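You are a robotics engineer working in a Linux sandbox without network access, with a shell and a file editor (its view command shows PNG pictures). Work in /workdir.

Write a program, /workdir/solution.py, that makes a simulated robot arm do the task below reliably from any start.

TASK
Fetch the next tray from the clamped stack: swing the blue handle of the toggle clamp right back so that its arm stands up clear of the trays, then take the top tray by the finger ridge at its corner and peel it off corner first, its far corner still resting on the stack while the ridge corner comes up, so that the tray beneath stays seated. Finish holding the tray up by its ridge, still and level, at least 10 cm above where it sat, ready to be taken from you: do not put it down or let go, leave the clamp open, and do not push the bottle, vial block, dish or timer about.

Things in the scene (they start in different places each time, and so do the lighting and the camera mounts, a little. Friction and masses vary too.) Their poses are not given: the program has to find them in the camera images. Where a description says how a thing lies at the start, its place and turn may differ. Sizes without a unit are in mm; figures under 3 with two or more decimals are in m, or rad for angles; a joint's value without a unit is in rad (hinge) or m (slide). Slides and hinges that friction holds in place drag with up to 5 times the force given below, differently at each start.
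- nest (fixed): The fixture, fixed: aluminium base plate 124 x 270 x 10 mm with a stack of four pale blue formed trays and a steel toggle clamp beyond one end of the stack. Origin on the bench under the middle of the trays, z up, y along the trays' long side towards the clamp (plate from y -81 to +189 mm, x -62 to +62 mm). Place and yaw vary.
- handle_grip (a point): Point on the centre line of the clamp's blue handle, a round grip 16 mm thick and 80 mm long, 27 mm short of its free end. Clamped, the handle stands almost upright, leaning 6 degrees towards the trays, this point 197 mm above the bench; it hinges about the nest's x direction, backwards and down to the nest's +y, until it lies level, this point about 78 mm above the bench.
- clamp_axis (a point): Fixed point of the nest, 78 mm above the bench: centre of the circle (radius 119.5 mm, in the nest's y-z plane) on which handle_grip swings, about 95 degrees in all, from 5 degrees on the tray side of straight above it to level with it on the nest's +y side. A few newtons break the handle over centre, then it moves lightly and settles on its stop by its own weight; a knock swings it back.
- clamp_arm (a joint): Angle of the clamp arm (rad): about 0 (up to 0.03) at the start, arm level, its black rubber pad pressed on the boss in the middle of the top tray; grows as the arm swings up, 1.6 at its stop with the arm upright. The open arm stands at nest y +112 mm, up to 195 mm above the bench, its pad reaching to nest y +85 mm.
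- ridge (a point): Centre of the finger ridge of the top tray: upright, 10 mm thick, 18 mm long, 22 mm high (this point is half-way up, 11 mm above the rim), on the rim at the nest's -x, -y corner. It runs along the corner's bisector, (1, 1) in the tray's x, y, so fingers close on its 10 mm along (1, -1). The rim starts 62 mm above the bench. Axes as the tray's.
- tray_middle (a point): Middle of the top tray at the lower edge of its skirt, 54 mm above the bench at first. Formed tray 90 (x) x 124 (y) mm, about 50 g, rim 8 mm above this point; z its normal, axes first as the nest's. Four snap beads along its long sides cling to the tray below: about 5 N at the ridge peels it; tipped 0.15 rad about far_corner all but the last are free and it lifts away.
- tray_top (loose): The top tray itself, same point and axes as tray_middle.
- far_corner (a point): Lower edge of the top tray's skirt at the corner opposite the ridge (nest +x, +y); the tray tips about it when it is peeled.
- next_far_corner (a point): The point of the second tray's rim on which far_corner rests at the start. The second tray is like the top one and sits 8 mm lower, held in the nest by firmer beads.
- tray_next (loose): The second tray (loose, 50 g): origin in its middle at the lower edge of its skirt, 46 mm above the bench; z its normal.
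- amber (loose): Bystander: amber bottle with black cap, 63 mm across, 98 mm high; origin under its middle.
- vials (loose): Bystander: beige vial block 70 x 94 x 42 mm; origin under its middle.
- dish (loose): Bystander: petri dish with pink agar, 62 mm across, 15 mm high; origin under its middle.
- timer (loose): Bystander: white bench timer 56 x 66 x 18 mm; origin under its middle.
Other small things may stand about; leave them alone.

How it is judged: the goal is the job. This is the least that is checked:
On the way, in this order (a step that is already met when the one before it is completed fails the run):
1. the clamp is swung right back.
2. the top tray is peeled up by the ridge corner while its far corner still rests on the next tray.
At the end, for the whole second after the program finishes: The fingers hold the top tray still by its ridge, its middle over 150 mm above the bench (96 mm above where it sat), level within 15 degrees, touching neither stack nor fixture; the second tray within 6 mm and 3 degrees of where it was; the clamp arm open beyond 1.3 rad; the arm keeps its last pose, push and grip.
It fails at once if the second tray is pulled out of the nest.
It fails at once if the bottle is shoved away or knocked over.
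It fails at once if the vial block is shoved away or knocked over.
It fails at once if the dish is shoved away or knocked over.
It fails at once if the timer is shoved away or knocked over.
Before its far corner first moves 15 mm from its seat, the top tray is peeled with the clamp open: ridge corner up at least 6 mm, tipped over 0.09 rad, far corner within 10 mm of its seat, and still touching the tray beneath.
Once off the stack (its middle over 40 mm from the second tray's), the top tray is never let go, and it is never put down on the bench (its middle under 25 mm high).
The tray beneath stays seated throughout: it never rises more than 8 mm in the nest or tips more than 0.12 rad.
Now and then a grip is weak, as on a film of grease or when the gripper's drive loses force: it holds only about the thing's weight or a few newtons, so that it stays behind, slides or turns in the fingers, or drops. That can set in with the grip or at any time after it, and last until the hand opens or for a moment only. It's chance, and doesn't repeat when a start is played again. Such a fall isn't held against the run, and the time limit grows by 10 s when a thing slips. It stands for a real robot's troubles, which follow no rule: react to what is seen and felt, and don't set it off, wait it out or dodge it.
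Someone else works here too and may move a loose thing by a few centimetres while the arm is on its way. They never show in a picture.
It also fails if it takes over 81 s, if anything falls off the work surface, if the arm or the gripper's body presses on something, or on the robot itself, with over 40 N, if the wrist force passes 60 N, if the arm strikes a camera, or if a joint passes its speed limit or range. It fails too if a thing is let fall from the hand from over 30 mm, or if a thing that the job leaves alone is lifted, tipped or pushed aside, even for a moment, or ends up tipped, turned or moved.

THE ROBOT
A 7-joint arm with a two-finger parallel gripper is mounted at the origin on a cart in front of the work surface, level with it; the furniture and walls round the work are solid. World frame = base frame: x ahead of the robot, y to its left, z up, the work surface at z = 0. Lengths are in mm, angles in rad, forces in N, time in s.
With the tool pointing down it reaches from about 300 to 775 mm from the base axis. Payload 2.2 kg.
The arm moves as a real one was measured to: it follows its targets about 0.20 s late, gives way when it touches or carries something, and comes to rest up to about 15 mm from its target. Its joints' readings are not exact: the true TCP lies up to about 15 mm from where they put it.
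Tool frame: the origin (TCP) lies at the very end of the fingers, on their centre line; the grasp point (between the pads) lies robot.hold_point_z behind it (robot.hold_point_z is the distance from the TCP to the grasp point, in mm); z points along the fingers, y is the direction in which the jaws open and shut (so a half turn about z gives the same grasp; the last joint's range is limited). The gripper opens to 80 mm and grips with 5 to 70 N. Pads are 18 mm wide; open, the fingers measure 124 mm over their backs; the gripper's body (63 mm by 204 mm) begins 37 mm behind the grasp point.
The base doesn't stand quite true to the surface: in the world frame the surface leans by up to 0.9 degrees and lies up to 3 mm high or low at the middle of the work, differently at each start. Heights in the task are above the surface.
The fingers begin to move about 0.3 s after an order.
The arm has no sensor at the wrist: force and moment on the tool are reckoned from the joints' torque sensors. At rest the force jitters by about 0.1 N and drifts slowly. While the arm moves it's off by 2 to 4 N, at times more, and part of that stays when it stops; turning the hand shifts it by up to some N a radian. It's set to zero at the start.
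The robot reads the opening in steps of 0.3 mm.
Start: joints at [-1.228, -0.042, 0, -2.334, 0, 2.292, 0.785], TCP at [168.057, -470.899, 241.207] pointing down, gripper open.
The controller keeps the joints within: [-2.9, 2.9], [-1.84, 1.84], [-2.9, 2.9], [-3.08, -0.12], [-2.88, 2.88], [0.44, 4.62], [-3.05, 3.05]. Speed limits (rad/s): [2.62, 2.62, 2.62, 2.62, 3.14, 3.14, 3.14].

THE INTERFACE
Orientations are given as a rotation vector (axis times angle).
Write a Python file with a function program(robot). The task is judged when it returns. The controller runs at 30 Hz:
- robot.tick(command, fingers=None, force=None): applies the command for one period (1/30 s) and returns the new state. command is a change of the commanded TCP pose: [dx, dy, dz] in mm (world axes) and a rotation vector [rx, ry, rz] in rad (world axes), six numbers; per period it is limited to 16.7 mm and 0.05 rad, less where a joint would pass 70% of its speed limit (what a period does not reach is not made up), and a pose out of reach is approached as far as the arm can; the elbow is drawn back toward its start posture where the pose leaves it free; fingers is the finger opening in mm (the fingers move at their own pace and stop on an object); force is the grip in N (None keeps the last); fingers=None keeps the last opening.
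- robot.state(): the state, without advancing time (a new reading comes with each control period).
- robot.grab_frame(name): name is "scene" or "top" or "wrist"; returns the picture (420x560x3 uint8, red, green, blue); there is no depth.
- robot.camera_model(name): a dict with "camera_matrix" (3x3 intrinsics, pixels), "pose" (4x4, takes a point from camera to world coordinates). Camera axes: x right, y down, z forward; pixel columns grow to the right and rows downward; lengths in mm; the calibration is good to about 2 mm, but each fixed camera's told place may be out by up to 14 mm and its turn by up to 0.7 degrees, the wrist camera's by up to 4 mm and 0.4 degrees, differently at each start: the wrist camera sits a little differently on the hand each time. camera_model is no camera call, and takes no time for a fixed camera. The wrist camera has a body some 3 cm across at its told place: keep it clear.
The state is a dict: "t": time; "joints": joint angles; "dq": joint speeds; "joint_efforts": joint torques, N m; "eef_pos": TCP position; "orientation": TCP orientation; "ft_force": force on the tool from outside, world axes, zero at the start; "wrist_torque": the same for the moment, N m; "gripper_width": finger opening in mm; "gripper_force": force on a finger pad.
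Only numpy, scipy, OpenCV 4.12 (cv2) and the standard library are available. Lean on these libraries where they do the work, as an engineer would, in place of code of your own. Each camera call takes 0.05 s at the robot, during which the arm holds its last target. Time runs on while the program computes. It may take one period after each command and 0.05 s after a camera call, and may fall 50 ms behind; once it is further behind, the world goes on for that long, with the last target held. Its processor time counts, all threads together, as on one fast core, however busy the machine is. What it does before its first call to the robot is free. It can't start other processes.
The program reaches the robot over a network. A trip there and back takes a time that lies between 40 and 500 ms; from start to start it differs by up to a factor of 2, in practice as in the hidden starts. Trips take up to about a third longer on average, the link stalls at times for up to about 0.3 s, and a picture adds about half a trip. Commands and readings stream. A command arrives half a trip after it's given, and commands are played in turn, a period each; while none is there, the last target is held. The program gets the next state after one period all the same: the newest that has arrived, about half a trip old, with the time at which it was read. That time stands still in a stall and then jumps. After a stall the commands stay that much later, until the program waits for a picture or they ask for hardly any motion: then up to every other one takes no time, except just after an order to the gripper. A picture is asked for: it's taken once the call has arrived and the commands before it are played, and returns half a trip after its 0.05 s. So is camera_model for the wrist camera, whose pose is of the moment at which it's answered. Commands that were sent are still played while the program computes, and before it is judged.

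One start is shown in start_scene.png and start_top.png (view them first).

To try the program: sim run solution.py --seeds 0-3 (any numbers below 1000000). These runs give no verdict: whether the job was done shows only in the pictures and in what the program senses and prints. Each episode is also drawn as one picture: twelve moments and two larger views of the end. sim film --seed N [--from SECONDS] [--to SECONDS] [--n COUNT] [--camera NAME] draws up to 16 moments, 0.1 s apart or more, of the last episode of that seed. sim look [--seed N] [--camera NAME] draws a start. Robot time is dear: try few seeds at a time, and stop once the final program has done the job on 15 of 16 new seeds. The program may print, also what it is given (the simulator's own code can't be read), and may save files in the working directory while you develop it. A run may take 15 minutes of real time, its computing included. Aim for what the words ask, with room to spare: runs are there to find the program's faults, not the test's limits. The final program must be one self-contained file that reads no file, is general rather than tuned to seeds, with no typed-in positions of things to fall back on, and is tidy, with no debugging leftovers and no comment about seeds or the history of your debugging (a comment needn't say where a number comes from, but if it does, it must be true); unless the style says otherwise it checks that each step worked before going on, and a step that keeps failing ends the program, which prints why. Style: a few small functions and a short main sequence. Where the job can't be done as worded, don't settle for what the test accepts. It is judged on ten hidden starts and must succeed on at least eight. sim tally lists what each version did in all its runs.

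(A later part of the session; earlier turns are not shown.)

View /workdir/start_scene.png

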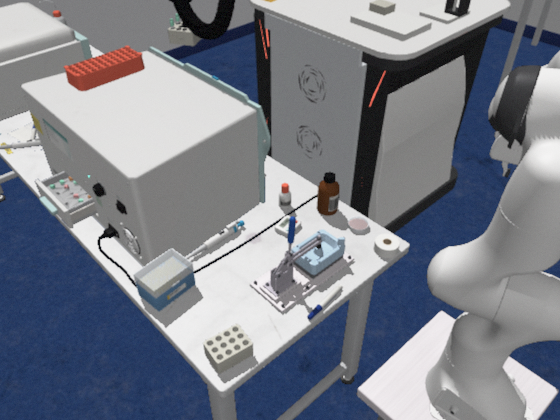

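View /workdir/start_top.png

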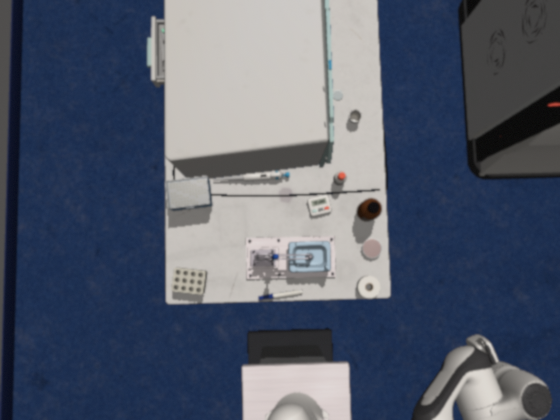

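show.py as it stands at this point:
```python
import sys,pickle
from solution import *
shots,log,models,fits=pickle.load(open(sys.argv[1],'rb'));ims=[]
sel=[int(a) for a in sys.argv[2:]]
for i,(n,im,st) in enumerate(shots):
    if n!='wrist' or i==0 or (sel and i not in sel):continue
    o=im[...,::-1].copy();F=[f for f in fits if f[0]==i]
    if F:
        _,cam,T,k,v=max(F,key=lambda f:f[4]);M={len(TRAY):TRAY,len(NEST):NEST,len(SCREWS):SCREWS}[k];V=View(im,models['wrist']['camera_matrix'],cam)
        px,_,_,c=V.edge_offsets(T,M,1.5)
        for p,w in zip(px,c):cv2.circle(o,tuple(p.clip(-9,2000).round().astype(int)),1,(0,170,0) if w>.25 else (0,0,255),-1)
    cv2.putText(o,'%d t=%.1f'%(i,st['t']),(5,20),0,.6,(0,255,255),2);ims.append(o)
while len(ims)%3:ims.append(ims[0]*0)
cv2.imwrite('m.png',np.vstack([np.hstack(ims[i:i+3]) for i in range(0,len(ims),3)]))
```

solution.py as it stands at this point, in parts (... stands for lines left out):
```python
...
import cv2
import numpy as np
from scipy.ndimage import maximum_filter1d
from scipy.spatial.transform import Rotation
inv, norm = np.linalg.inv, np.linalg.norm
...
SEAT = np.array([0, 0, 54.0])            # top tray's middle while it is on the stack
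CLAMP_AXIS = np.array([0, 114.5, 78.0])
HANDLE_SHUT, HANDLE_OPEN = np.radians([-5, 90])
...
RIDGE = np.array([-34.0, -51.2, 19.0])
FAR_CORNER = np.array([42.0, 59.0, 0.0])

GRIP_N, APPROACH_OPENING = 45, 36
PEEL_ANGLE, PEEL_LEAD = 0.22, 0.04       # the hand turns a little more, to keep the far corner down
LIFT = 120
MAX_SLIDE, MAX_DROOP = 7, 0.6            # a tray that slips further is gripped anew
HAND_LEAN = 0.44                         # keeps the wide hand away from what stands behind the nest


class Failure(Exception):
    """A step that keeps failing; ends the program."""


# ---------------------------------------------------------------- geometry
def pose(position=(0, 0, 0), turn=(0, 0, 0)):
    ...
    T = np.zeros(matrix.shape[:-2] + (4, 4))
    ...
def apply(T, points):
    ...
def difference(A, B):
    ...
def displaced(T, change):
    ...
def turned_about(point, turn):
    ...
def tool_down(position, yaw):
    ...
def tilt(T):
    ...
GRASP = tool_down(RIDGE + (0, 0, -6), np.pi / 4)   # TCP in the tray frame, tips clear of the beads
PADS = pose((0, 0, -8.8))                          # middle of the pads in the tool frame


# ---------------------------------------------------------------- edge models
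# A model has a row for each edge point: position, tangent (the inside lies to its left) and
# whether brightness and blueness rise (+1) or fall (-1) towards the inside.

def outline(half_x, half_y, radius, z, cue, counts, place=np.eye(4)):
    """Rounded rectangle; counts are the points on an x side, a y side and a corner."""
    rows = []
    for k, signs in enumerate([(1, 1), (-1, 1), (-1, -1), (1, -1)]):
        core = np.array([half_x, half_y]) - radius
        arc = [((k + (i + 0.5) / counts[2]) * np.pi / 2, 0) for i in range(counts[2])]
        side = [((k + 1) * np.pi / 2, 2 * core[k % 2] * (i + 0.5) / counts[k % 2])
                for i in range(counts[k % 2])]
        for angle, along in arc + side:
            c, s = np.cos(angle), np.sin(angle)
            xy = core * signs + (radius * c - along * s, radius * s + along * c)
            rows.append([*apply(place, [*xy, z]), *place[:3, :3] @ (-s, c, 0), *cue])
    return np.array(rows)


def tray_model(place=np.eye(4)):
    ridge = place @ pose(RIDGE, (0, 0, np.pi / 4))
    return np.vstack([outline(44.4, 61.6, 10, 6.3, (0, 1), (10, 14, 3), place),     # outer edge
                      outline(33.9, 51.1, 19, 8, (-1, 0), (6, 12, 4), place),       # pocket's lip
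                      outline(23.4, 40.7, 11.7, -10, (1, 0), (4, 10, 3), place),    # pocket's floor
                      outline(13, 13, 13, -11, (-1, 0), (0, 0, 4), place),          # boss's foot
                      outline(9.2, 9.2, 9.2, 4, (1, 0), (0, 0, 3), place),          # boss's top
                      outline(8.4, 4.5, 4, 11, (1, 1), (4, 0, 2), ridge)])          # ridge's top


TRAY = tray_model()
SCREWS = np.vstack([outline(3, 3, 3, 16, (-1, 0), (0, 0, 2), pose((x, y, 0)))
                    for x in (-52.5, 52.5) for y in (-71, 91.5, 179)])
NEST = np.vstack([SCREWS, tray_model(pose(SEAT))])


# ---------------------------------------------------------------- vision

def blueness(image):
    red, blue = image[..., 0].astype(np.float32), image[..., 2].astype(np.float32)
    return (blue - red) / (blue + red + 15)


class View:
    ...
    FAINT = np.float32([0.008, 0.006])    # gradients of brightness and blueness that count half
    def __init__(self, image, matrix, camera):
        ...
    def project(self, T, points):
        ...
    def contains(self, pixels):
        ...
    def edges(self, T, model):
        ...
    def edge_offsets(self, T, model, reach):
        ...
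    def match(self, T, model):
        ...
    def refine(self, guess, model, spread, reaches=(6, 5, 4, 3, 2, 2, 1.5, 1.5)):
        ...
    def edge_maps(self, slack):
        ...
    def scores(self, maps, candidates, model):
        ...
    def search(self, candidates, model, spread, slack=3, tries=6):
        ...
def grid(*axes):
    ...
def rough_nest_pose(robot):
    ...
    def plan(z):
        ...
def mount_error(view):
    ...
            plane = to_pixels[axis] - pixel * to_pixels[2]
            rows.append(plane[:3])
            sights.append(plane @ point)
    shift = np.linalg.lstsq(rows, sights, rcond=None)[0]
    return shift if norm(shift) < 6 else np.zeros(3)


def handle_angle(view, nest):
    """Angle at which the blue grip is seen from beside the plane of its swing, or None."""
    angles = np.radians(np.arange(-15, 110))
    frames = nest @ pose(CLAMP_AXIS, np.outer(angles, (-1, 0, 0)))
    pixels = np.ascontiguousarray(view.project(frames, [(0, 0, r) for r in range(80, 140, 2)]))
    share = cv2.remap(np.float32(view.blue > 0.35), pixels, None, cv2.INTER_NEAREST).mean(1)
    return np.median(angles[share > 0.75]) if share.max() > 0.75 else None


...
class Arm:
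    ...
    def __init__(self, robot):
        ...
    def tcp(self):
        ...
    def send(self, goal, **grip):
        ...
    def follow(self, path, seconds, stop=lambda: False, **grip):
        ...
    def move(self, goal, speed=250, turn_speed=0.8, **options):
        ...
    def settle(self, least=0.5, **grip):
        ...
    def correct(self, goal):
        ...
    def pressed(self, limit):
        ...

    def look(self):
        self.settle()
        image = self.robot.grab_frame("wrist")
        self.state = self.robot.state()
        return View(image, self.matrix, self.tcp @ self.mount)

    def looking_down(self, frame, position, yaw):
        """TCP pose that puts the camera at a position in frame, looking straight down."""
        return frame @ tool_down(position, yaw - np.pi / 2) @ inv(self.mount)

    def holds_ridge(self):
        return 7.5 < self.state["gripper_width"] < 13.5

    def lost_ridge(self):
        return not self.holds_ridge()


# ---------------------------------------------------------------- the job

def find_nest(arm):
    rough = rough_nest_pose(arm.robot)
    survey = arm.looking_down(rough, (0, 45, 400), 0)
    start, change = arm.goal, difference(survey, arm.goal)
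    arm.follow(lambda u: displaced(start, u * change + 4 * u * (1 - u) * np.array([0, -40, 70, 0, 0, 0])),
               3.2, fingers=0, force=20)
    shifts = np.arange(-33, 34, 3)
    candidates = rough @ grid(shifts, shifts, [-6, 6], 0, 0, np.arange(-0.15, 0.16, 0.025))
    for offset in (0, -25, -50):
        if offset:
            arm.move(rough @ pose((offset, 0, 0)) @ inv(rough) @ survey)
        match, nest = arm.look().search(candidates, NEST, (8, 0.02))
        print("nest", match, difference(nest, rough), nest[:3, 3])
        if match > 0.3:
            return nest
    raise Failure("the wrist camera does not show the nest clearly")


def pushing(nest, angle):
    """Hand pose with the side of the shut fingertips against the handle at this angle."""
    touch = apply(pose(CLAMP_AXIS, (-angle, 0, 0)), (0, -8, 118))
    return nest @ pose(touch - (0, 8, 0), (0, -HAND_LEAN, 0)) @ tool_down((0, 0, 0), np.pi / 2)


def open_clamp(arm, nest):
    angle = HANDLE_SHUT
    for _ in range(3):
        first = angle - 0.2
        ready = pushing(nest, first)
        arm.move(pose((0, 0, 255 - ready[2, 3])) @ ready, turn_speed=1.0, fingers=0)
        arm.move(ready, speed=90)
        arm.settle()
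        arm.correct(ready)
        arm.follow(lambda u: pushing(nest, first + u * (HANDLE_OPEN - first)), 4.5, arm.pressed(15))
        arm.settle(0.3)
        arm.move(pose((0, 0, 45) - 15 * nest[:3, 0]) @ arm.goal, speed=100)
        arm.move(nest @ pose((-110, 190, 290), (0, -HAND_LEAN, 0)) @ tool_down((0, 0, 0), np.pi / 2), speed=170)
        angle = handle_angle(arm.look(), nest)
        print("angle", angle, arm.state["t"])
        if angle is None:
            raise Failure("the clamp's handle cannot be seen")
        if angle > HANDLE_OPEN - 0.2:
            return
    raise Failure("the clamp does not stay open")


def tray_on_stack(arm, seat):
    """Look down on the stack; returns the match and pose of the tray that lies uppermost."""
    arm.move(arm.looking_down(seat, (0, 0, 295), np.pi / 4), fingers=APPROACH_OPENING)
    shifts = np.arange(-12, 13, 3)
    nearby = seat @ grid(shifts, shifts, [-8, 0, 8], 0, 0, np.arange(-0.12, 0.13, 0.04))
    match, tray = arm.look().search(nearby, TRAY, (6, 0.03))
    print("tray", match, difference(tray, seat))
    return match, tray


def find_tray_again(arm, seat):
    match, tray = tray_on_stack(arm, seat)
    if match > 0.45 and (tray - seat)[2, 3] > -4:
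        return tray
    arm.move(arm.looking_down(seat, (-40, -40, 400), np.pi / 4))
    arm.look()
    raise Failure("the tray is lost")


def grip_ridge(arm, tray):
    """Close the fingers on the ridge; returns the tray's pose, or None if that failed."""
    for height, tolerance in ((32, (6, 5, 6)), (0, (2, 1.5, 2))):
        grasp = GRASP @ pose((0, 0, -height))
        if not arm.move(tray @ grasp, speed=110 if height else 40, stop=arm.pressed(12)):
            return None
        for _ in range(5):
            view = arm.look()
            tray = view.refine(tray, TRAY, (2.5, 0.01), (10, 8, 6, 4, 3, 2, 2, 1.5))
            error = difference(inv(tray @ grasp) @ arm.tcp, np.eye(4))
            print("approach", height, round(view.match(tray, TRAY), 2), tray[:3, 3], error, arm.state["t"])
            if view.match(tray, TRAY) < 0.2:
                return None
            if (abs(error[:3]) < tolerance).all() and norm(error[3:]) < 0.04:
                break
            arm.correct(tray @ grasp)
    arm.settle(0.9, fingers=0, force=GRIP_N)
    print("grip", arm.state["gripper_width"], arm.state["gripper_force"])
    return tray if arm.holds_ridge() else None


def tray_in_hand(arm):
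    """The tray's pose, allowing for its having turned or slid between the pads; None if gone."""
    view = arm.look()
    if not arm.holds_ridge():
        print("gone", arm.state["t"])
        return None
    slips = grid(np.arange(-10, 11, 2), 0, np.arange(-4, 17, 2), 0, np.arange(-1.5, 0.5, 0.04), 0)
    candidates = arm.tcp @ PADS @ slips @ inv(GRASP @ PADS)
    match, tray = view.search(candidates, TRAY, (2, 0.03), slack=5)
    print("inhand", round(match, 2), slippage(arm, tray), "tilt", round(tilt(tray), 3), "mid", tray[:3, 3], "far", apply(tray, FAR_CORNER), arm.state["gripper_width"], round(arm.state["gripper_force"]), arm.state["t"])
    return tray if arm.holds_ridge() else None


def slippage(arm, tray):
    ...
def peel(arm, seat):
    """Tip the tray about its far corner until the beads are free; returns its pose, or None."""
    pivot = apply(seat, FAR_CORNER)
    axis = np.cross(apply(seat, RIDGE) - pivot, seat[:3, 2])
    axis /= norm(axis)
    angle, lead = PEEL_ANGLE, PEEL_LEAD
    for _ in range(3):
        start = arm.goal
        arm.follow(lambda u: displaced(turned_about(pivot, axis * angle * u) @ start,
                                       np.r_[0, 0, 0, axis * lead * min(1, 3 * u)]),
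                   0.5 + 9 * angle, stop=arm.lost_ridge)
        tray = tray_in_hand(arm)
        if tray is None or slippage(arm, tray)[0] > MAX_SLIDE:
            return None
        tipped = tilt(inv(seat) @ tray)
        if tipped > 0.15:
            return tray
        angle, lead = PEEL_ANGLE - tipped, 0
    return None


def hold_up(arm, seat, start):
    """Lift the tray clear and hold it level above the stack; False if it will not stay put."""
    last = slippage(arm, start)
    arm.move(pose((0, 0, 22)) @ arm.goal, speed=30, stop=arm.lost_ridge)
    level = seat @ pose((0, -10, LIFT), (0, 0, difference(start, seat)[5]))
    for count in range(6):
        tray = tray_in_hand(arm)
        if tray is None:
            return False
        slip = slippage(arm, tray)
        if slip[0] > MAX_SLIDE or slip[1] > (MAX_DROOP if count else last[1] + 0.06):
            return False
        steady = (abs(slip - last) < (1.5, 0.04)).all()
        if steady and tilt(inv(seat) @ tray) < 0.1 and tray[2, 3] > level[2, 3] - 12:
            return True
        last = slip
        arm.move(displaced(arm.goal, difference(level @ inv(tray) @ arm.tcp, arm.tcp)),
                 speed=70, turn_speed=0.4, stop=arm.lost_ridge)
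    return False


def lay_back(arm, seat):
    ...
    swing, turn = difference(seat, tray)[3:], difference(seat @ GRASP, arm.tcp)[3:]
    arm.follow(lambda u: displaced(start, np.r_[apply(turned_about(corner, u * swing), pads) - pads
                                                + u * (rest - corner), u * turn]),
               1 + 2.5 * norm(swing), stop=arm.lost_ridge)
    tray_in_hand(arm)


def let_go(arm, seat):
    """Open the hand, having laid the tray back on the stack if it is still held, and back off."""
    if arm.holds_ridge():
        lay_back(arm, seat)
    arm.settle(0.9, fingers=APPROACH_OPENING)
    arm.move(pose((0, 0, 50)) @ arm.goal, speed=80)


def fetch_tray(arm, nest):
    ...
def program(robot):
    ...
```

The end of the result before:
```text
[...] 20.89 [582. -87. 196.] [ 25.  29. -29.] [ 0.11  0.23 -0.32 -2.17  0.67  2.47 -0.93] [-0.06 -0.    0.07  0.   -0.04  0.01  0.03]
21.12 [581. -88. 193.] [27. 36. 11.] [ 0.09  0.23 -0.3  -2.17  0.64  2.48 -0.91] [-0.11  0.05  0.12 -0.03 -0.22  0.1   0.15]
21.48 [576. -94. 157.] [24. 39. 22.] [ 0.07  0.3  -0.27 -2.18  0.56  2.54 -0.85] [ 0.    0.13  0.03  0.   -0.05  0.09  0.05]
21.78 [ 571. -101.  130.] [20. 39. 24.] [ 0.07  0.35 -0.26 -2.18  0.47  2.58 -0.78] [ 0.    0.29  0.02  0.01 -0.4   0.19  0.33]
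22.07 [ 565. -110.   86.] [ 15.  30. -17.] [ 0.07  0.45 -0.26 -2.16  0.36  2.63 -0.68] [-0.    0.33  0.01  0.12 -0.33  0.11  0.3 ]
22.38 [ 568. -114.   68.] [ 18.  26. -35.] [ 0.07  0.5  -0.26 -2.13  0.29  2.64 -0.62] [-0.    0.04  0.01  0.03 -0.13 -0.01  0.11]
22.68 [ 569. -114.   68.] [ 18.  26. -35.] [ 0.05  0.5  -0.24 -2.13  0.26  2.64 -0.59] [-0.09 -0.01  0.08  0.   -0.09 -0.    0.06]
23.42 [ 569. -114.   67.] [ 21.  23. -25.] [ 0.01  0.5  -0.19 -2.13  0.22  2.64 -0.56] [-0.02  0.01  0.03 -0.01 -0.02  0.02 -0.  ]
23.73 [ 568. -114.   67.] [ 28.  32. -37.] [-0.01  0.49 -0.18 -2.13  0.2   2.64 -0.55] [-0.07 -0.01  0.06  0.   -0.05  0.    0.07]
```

```bash
cd /workdir; cat > face.py <<'E'
import pickle
from solution import *
ims=[]
for f in ('2190543','2194978','2194644','2193089'):
    shots,log,models,fits=pickle.load(open(f'd/r_{f}.pkl','rb'))
    nest=max([f for f in fits if f[3]==len(NEST)],key=lambda f:f[4])[2]
    n,im,st=shots[3];F=[f for f in fits if f[0]==2][0];M=inv(pose(shots[2][2]['eef_pos'],shots[2][2]['orientation']))@F[1]
    v=View(im,models['wrist']['camera_matrix'],pose(st['eef_pos'],st['orientation'])@M);o=(255*(im[...,::-1]/220).clip(0,1)**.6).astype('u1').copy()
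    for x in (700,720,740,760):
        P=np.array([(x,y,0) for y in (0,100,200,300)],float);P[:,2]=nest[2,3]-(P[:,:2]-nest[:2,3])@nest[:2,2]
        p=v.project(np.eye(4),P).astype(int);cv2.polylines(o,[p],0,(0,0,255));[cv2.circle(o,tuple(q),2,(0,255,0),-1) for q in p]
    ims.append(cv2.resize(o,None,fx=1.5,fy=1.5))
cv2.imwrite('m.png',np.vstack([np.hstack(ims[:2]),np.hstack(ims[2:])]))
E
python3 face.py
```

View /workdir/m.png

```text
Traceback (most recent call last):
  File "/workdir/face.py", line 6, in <module>
    nest=max([f for f in fits if f[3]==len(NEST)],key=lambda f:f[4])[2]
         ~~~^^^^^^^^^^^^^^^^^^^^^^^^^^^^^^^^^^^^^^^^^^^^^^^^^^^^^^^^
ValueError: max() iterable argument is empty
```

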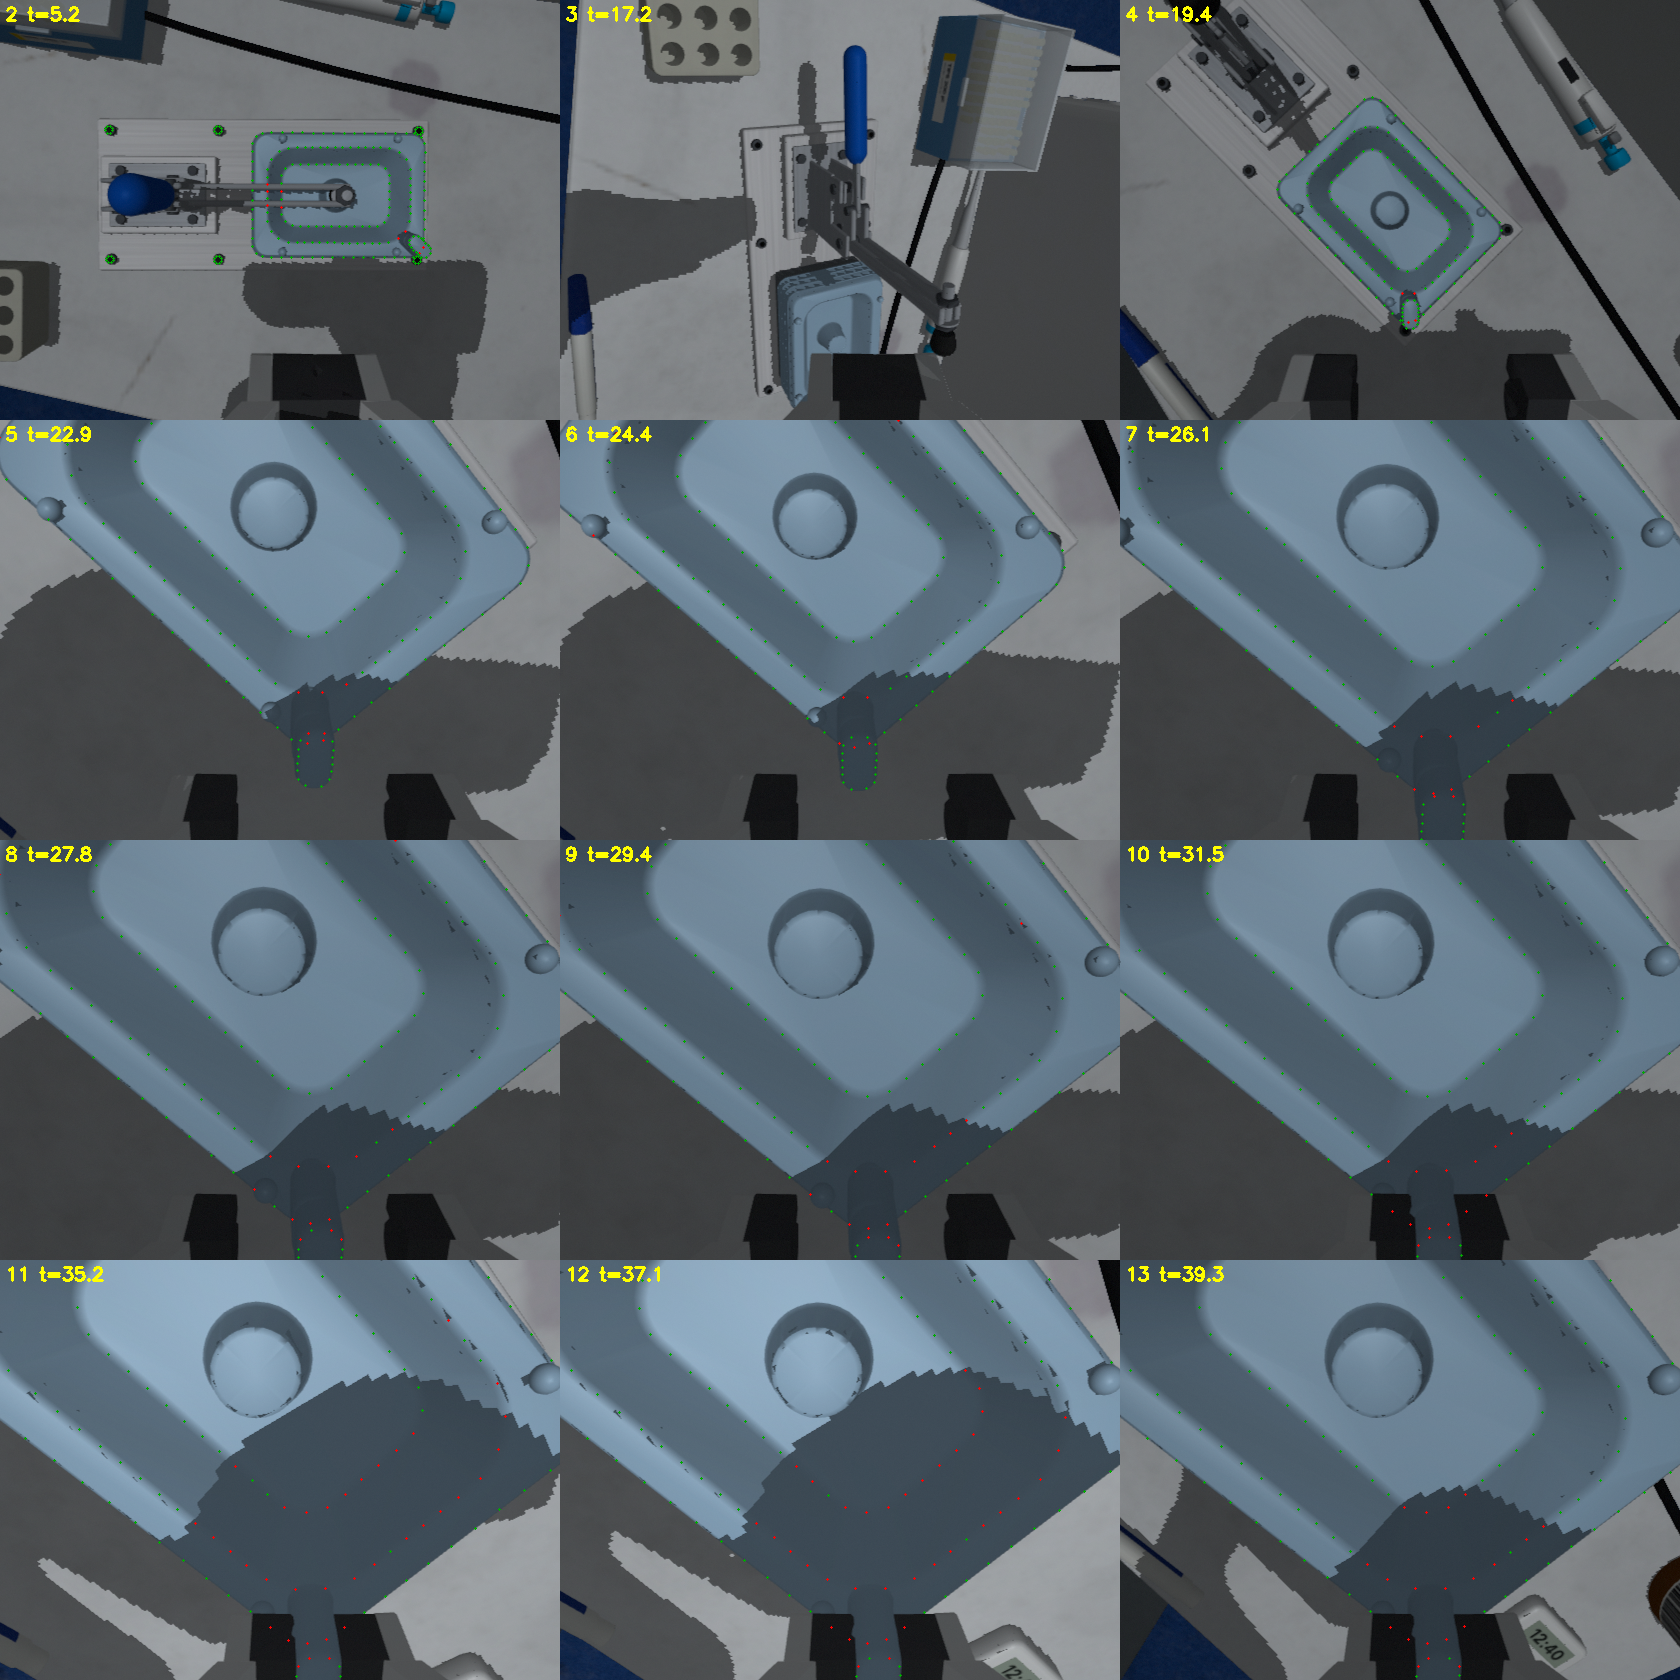

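```bash
cd /workdir; sed -i 's/if f\[3\]==len(NEST)/if f[0]==2/' face.py lg.py; python3 face.py
```

View /workdir/m.png

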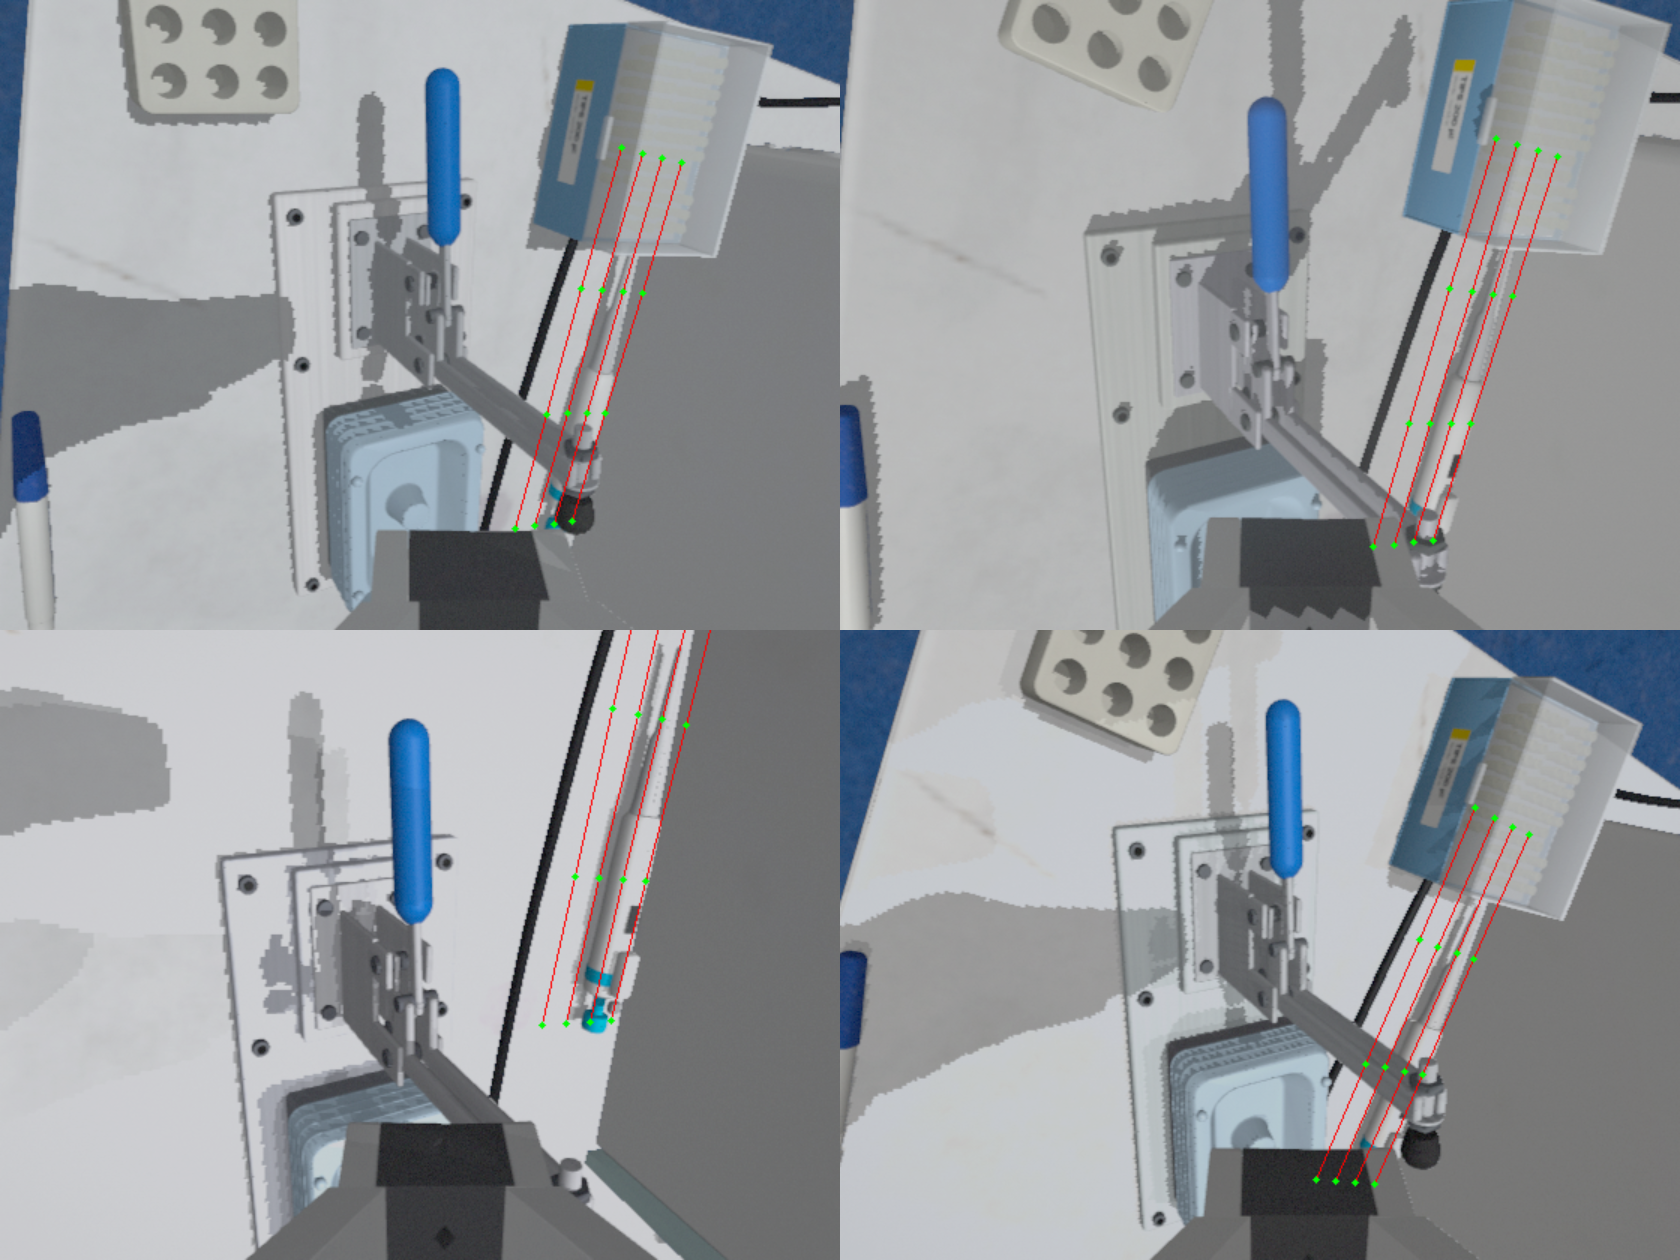

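```bash
cd /workdir; python3 - <<'E'
s=open('solution.py').read()
s=s.replace("HAND_LEAN = 0.44                         # keeps the wide hand away from what stands behind the nest\n","")
# views with an upright hand
a=s.index('    def looking_down');b=s.index('# ---------------------------------------------------------------- the job')
s=s[:a]+'''    def look_from(self, goal, **options):
        """Go to a pose in free space and look. Motion that the controller cut short is written off."""
        self.move(goal, **options)
        view = self.look()
        error = difference(self.tcp, goal)
        if norm(error[:3]) > 15 or norm(error[3:]) > 0.08:
            print("resync", error)
            self.goal, self.sent = self.tcp, displaced(self.tcp, self.trim)
        return view

    def holds_ridge(self):
        return 7.5 < self.state["gripper_width"] < 13.5

    def grip_failed(self):
        return not self.holds_ridge() or self.state["gripper_force"] < GRIP_N / 2


'''+s[b:]
a=s.index('def find_nest');b=s.index('def grip_ridge')
s=s[:a]+'''def find_nest(arm):
    rough = rough_nest_pose(arm.robot)
    survey = rough @ tool_down((-5, 45, 310), 0)
    start, change = arm.goal, difference(survey, arm.goal)
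    bow = np.array([0, -160, 280, 0, 0, 0])         # up and round the robot's base
    arm.follow(lambda u: displaced(start, u * change + u * (1 - u) * bow), 3.2, fingers=0, force=20)
    shifts = np.arange(-36, 37, 3)
    candidates = rough @ grid(shifts, shifts, [-4, 8], 0, 0, np.arange(-0.15, 0.16, 0.025))
    for offset in (0, -25, 25):
        view = arm.look_from(pose(offset * rough[:3, 1]) @ survey)
        match, nest = view.search(candidates, NEST, (8, 0.02))
        print("nest", match, difference(nest, rough), nest[:3, 3])
        if match > 0.4:
            return nest
    raise Failure("the wrist camera does not show the nest clearly")


def pushing(nest, angle):
    """Hand pose with the side of the shut fingertips against the handle at this angle.

    Far out, the wide hand leans towards the robot, away from what stands behind the nest."""
    tips = apply(pose(CLAMP_AXIS, (-angle, 0, 0)), (0, -8, 118)) - (0, 8, 0)
    lean = np.interp(apply(nest, tips)[0], (590, 650), (0, 0.35))
    return nest @ pose(tips, (0, -lean, 0)) @ tool_down((0, 0, 0), np.pi / 2)


def open_clamp(arm, nest):
    angle = HANDLE_SHUT
    for _ in range(3):
        first = angle - 0.2
        ready = pushing(nest, first)
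        arm.move(pose((0, 0, 260 - ready[2, 3])) @ ready, turn_speed=1.0, fingers=0)
        arm.move(ready, speed=90)
        arm.settle()
        arm.correct(ready)
        arm.follow(lambda u: pushing(nest, first + u * (HANDLE_OPEN - first)), 4.5, arm.pressed(15))
        arm.settle(0.3)
        arm.move(pose((-15, 0, 45)) @ arm.goal, speed=100)
        view = arm.look_from(nest @ tool_down((-85, 195, 300), np.pi / 2), speed=150)
        angle = handle_angle(view, nest)
        print("angle", angle, arm.state["t"])
        if angle is None:
            raise Failure("the clamp's handle cannot be seen")
        if angle > HANDLE_OPEN - 0.2:
            return
    raise Failure("the clamp does not stay open")


def tray_on_stack(arm, seat):
    """Look down on the stack; returns the match and pose of the tray that lies uppermost."""
    view = arm.look_from(seat @ tool_down((5, 0, 205), np.pi / 4), speed=180, fingers=APPROACH_OPENING)
    shifts = np.arange(-12, 13, 3)
    nearby = seat @ grid(shifts, shifts, [-8, 0, 8], 0, 0, np.arange(-0.12, 0.13, 0.04))
    match, tray = view.search(nearby, TRAY, (6, 0.03))
    print("tray", match, difference(tray, seat))
    return match, tray


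def find_tray_again(arm, seat):
    """After a slip the tray may be back in its seat, askew on the stack, or beside it."""
    match, tray = tray_on_stack(arm, seat)
    if match > 0.5 and (tray - seat)[2, 3] > -4:
        return tray
    for x, y in ((0, -20), (-70, -90), (60, -90)):
        match, tray = fallen_tray(arm.look_from(seat @ tool_down((x, y, 290), np.pi / 4)), seat)
        print("fallen", match, difference(tray, seat))
        if match > 0.4:
            if tilt(tray) > 0.7:
                raise Failure("the tray lies too steeply to be taken by its ridge")
            return tray
    raise Failure("the fallen tray cannot be found lying right way up")


'''+s[b:]
s=s.replace('''    arm.settle(0.9, fingers=0, force=GRIP_N)
    print("grip", arm.state["gripper_width"], arm.state["gripper_force"])
    return tray if arm.holds_ridge() else None
''','''    for _ in range(2):
        arm.settle(0.9, fingers=0, force=GRIP_N)
        print("grip", arm.state["gripper_width"], arm.state["gripper_force"])
        if not arm.grip_failed():
            return tray
        arm.settle(0.9, fingers=APPROACH_OPENING)
    return None
''')
s=s.replace("np.arange(-10, 11, 2), 0, np.arange(-4, 17, 2)","np.arange(-12.5, 13, 2.5), 0, np.arange(-5, 21, 2.5)")
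s=s.replace('''                   0.5 + 9 * angle, stop=arm.lost_ridge)
        tray = tray_in_hand(arm)
        if tray is None or slippage''','''                   0.5 + 9 * angle, stop=arm.grip_failed)
        tray = tray_in_hand(arm)
        if tray is None or arm.grip_failed() or slippage''')
a=s.index('def hold_up');b=s.index('def let_go')
s=s[:a]+'''def hold_up(arm, seat, tray):
    """Lift the tray clear and hold it level; False if it will not stay put in the fingers."""
    x, y, z = apply(inv(seat), tray[:3, 3])
    level = seat @ pose((x, min(y, 0) - 15, LIFT), (0, 0, difference(tray, seat)[5]))
    last = slippage(arm, tray)
    arm.move(pose((0, 0, 22 - min(z, 0))) @ arm.goal, speed=35, stop=arm.grip_failed)
    for count in range(6):
        tray = tray_in_hand(arm)
        if tray is None or arm.grip_failed():
            return False
        slip = slippage(arm, tray)
        if slip[0] > MAX_SLIDE or slip[1] > (MAX_DROOP if count else last[1] + 0.06):
            return False
        steady = (abs(slip - last) < (1.5, 0.05)).all()
        if steady and tilt(inv(seat) @ tray) < 0.1 and tray[2, 3] > level[2, 3] - 12:
            return True
        last = slip
        arm.move(displaced(arm.goal, difference(level @ inv(tray) @ arm.tcp, arm.tcp)),
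                 speed=70, turn_speed=0.4, stop=arm.grip_failed)
    return False


def lay_back(arm, seat):
    """Stand the tray's far corner on its seat, then lower the ridge corner onto the stack."""
    rest = apply(seat, FAR_CORNER - (2, 2, 2))
    for _ in range(6):
        tray = tray_in_hand(arm)
        if tray is None:
            return
        corner = apply(tray, FAR_CORNER)
        shift = rest - corner
        if norm(shift[:2]) > 8:                     # clear the stack first, then go across
            shift[2] += 22
            shift[:2] *= shift[2] < 12
        elif shift[2] > -8:
            break
        arm.move(pose(shift) @ arm.goal, speed=70)
    start, pads = arm.goal, (arm.tcp @ PADS)[:3, 3]
    swing, turn = difference(seat, tray)[3:], difference(seat @ GRASP, arm.tcp)[3:]
    if norm(swing) > 0.05:
        arm.follow(lambda u: displaced(start, np.r_[apply(turned_about(corner, u * swing), pads)
                                                    - pads + u * (rest - corner), u * turn]),
                   1 + 2.5 * norm(swing))
        tray_in_hand(arm)


'''+s[b:]
a=s.index('def handle_angle')
s=s[:a]+'''def fallen_tray(view, seat):
    """Match and pose of the top tray lying anywhere in view, by a narrowing random search."""
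    second = seat @ pose((0, 0, -8))
    ends = [view.project(second, TRAY[:, :3] + along * TRAY[:, 3:6]) for along in (-4, 4)]
    view.gradient = cv2.polylines(view.gradient, np.int32(np.rint(np.stack(ends, 1))), False, 0, 3)
    pale = np.float32((view.blue > np.median(view.blue) + 0.04) & (view.blue < 0.33))
    chance = np.float64(cv2.GaussianBlur(pale, (0, 0), 20)).ravel() ** 3 + 1e-12
    random, count = np.random.default_rng(0), 24000
    v, u = np.unravel_index(random.choice(chance.size, count, p=chance / chance.sum()), pale.shape)
    rays = np.c_[u, v, np.ones(count)] @ (view.camera[:3, :3] @ inv(view.matrix)).T
    heights = seat[2, 3] + random.uniform(-45, 25, count)
    places = view.camera[:3, 3] + rays * ((heights - view.camera[2, 3]) / rays[:, 2])[:, None]
    poses = (pose(places, random.normal(0, (0.25, 0.25, 0), (count, 3)))
             @ pose(turn=random.uniform(-np.pi, np.pi, (count, 1)) * (0, 0, 1)))
    for slack, keep in ((11, 600), (9, 300), (7, 150), (5, 60)):
        best = poses[np.argsort(-view.scores(view.edge_maps(slack), poses, TRAY))[:keep]]
        jitter = random.normal(0, slack * np.array([0.3, 0.3, 0.7, 0.012, 0.012, 0.006]), (6000, 6))
        poses = np.repeat(best, 6000 // keep, 0) @ pose(jitter[:, :3], jitter[:, 3:])
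    tray = view.search(poses, TRAY, (8, 0.08), tries=12)[1]
    both_ways = [view.refine(tray @ pose(turn=(0, 0, turn)), TRAY, (8, 0.08)) for turn in (0, np.pi)]
    tray = max(both_ways, key=lambda T: view.match(T, RIDGE_TOP))
    return view.match(tray, TRAY), tray


'''+s[a:]
a=s.index('def tray_model');b=s.index('# ---------------------------------------------------------------- vision')
s=s[:a]+'''def placed(model, T):
    return np.c_[apply(T, model[:, :3]), model[:, 3:6] @ T[:3, :3].T, model[:, 6:]]


RIDGE_TOP = placed(outline(8.4, 4.5, 4, 11, (1, 1), (4, 0, 2)), pose(RIDGE, (0, 0, np.pi / 4)))
TRAY = np.vstack([outline(44.4, 61.6, 10, 6.3, (0, 1), (10, 14, 3)),    # outer edge
                  outline(33.9, 51.1, 19, 8, (-1, 0), (6, 12, 4)),      # pocket's lip
                  outline(23.4, 40.7, 11.7, -10, (1, 0), (4, 10, 3)),   # pocket's floor
                  outline(13, 13, 13, -11, (-1, 0), (0, 0, 4)),         # boss's foot
                  outline(9.2, 9.2, 9.2, 4, (1, 0), (0, 0, 3)),         # boss's top
                  RIDGE_TOP])
SCREWS = [placed(outline(3, 3, 3, 16, (-1, 0), (0, 0, 2)), pose((x, y, 0)))
          for x in (-52.5, 52.5) for y in (-71, 91.5, 179)]
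NEST = np.vstack([*SCREWS, placed(TRAY, pose(SEAT))])


'''+s[b:]
s=s.replace("cue, counts, place=np.eye(4)):","cue, counts):").replace("rows.append([*apply(place, [*xy, z]), *place[:3, :3] @ (-s, c, 0), *cue])","rows.append([*xy, z, -s, c, 0, *cue])")
open('solution.py','w').write(s)
E
sed -i 's/,len(SCREWS):SCREWS//; s/F=\[f for f in fits if f\[0\]==i\]/F=[f for f in fits if f[0]==i and f[3]>50]/' show.py
cat > emu.py <<'E'
import solution as S,io,contextlib,itertools
from solution import *
A=[0,0,0,82.5,-82.5,0,88];D=[333,0,316,0,384,0,0];AL=np.array([0,-1,1,1,-1,1,1])*np.pi/2
Q0=np.array([-1.228,-0.042,0,-2.334,0,2.292,0.785]);LIM=np.array([2.62]*4+[3.14]*3)
END=pose((0,0,107+112.2),(0,0,-np.pi/4))
def fk(q):
    T=np.eye(4);z=[];o=[]
    for a,d,al,t in zip(A,D,AL,q):
        c,s,ca,sa=np.cos(t),np.sin(t),np.cos(al),np.sin(al)
        T=T@np.array([[c,-s,0,a],[s*ca,c*ca,-sa,-sa*d],[s*sa,c*sa,ca,ca*d],[0,0,0,1]]);z.append(T[:3,2]);o.append(T[:3,3])
    T=T@END;z=np.array(z);return T,np.r_[np.cross(z,T[:3,3]-np.array(o)).T/1e3,z.T]
class Rob:
    hold_point_z=8.8
    def __init__(s): s.q=Q0.copy();s.T=fk(s.q)[0];s.t=0;s.w=80;s.rec=[]
    def state(s): return dict(t=s.t,eef_pos=s.T[:3,3],orientation=Rotation.from_matrix(s.T[:3,:3]).as_rotvec(),gripper_width=s.w,gripper_force=45,ft_force=np.zeros(3))
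    def tick(s,c,fingers=None,force=None):
        s.t+=1/30
        if fingers is not None:s.w=max(fingers,10)
        s.T=displaced(s.T,c);T,J=fk(s.q);e=difference(s.T,T);e[:3]/=1e3;Jp=np.linalg.pinv(J)
        dq=Jp@e+(np.eye(7)-Jp@J)@(Q0-s.q)*np.array(1)*.4/30;s.q=s.q+dq
        s.rec.append((abs(dq*30/LIM).max(),s.t,np.linalg.svd(J)[1][-1],apply(s.T,[(0,102,-46),(0,-102,-46),(89,0,-91)])[:,0].max()*(s.T[2,3]<280),*s.q));return s.state()
    def grab_frame(s,n):return None
    def camera_model(s,n):return dict(camera_matrix=np.eye(3),pose=s.T)
class FV:
    def __init__(s,*a):pass
    def search(s,c,m,*a,**k):return 1,(N if len(m)==len(NEST) else N@pose(SEAT))
    def refine(s,T,*a):return T
    def match(s,*a):return 1
S.View=FV;S.mount_error=lambda v:np.zeros(3);S.rough_nest_pose=lambda r:N;S.handle_angle=lambda *a:1.57;S.tray_in_hand=lambda arm:arm.tcp@inv(GRASP)
np.set_printoptions(precision=2,suppress=True,linewidth=200);print(fk(Q0)[0][:3,3])
for x,y,yaw in itertools.product((460,540,610),(-90,90),(-.48,0,.48)):
    N=pose((x,y,0),(0,0,yaw))
    if apply(N,(0,224,0))[0]>660:continue
    r=Rob()
    with contextlib.redirect_stdout(io.StringIO()) as o:S.program(r)
    R=np.array(r.rec);i=R[:,0].argmax();print(x,y,yaw,'speed %.2f at %.1f smin %.3f xmax %.0f T %.1f'%(R[i,0],R[i,1],R[:,2].min(),R[:,3].max(),r.t),R[:,4:].min(0),R[:,4:].max(0),o.getvalue()[-8:-1])
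E
python3 emu.py
```

```text
[ 168.07 -470.93  241.39]
460 -90 -0.48 speed 0.45 at 5.0 smin 0.109 xmax 654 T 24.9 [-1.228 -0.383  0.    -2.652 -0.465  2.003 -0.419] [-0.373  0.521  0.796 -2.111  0.167  2.823  1.052] ray up.
460 -90 0 speed 0.45 at 5.0 smin 0.084 xmax 562 T 24.9 [-1.228 -0.547  0.    -2.593 -0.574  2.    -0.908] [-0.256  0.321  0.896 -2.334  0.339  2.785  0.785] ray up.
460 -90 0.48 speed 0.45 at 5.0 smin 0.068 xmax 562 T 24.9 [-1.228 -0.827  0.    -2.886 -0.736  1.998 -1.403] [-0.024  0.338  0.642 -2.334  0.307  2.836  0.785] ray up.
460 90 -0.48 speed 0.44 at 5.0 smin 0.082 xmax 654 T 24.9 [-1.228 -0.578  0.    -2.693 -0.506  1.956 -0.043] [-0.047  0.669  0.852 -1.869  0.298  2.831  1.391] ray up.
460 90 0 speed 0.44 at 5.0 smin 0.088 xmax 562 T 24.9 [-1.228 -0.614  0.    -2.637 -0.566  1.949 -0.537] [-0.098  0.526  1.019 -2.166  0.288  2.803  0.905] ray up.
460 90 0.48 speed 0.64 at 13.1 smin 0.048 xmax 562 T 24.9 [-1.228 -0.642  0.    -2.642 -0.665  1.944 -1.037] [ 0.074  0.311  1.143 -2.334  0.433  2.76   0.785] ray up.
540 -90 -0.48 speed 0.45 at 5.0 smin 0.146 xmax 717 T 24.9 [-1.228 -0.263  0.    -2.392 -0.858  2.011 -0.276] [-0.171  0.608  0.728 -1.947  0.094  2.7    1.203] ray up.
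540 -90 0 speed 0.46 at 5.0 smin 0.102 xmax 642 T 24.9 [-1.228 -0.3    0.    -2.362 -0.577  2.011 -0.803] [-0.417  0.509  0.923 -2.119  0.24   2.653  0.785] ray up.
540 -90 0.48 speed 0.46 at 5.0 smin 0.064 xmax 642 T 24.9 [-1.228 -0.567  0.    -2.652 -0.715  2.011 -1.386] [-0.293  0.508  0.959 -2.135  0.339  2.713  0.785] ray up.
540 90 -0.48 speed 0.44 at 5.0 smin 0.132 xmax 717 T 24.9 [-1.228 -0.441  0.    -2.444 -0.811  1.991  0.108] [ 0.141  0.75   0.835 -1.681  0.205  2.707  1.566] ray up.
540 90 0 speed 0.44 at 5.0 smin 0.113 xmax 642 T 24.9 [-1.228 -0.471  0.    -2.463 -0.564  1.987 -0.406] [-0.061  0.673  0.931 -1.901  0.204  2.668  1.05 ] ray up.
540 90 0.48 speed 0.85 at 13.3 smin 0.052 xmax 642 T 24.9 [-1.228 -0.492  0.    -2.476 -0.683  1.984 -1.011] [-0.206  0.484  1.206 -2.132  0.366  2.614  0.785] ray up.
610 -90 0 speed 0.45 at 5.0 smin 0.121 xmax 706 T 24.9 [-1.228 -0.214  0.    -2.334 -0.631  2.009 -0.685] [-0.343  0.619  0.875 -1.854  0.064  2.561  0.798] ray up.
610 -90 0.48 speed 0.55 at 13.3 smin 0.069 xmax 712 T 24.9 [-1.228 -0.371  0.    -2.442 -0.679  2.011 -1.39 ] [-0.538  0.658  1.085 -1.863  0.292  2.573  0.785] ray up.
610 90 0 speed 0.43 at 5.0 smin 0.134 xmax 706 T 24.9 [-1.228 -0.374  0.    -2.414 -0.636  2.004 -0.295] [ 0.014  0.763  0.837 -1.718  0.15   2.55   1.141] ray up.
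610 90 0.48 speed 0.44 at 5.0 smin 0.079 xmax 712 T 24.9 [-1.228 -0.39   0.    -2.421 -0.662  2.003 -0.957] [-0.195  0.631  1.097 -1.857  0.208  2.486  0.785] ray up.
```

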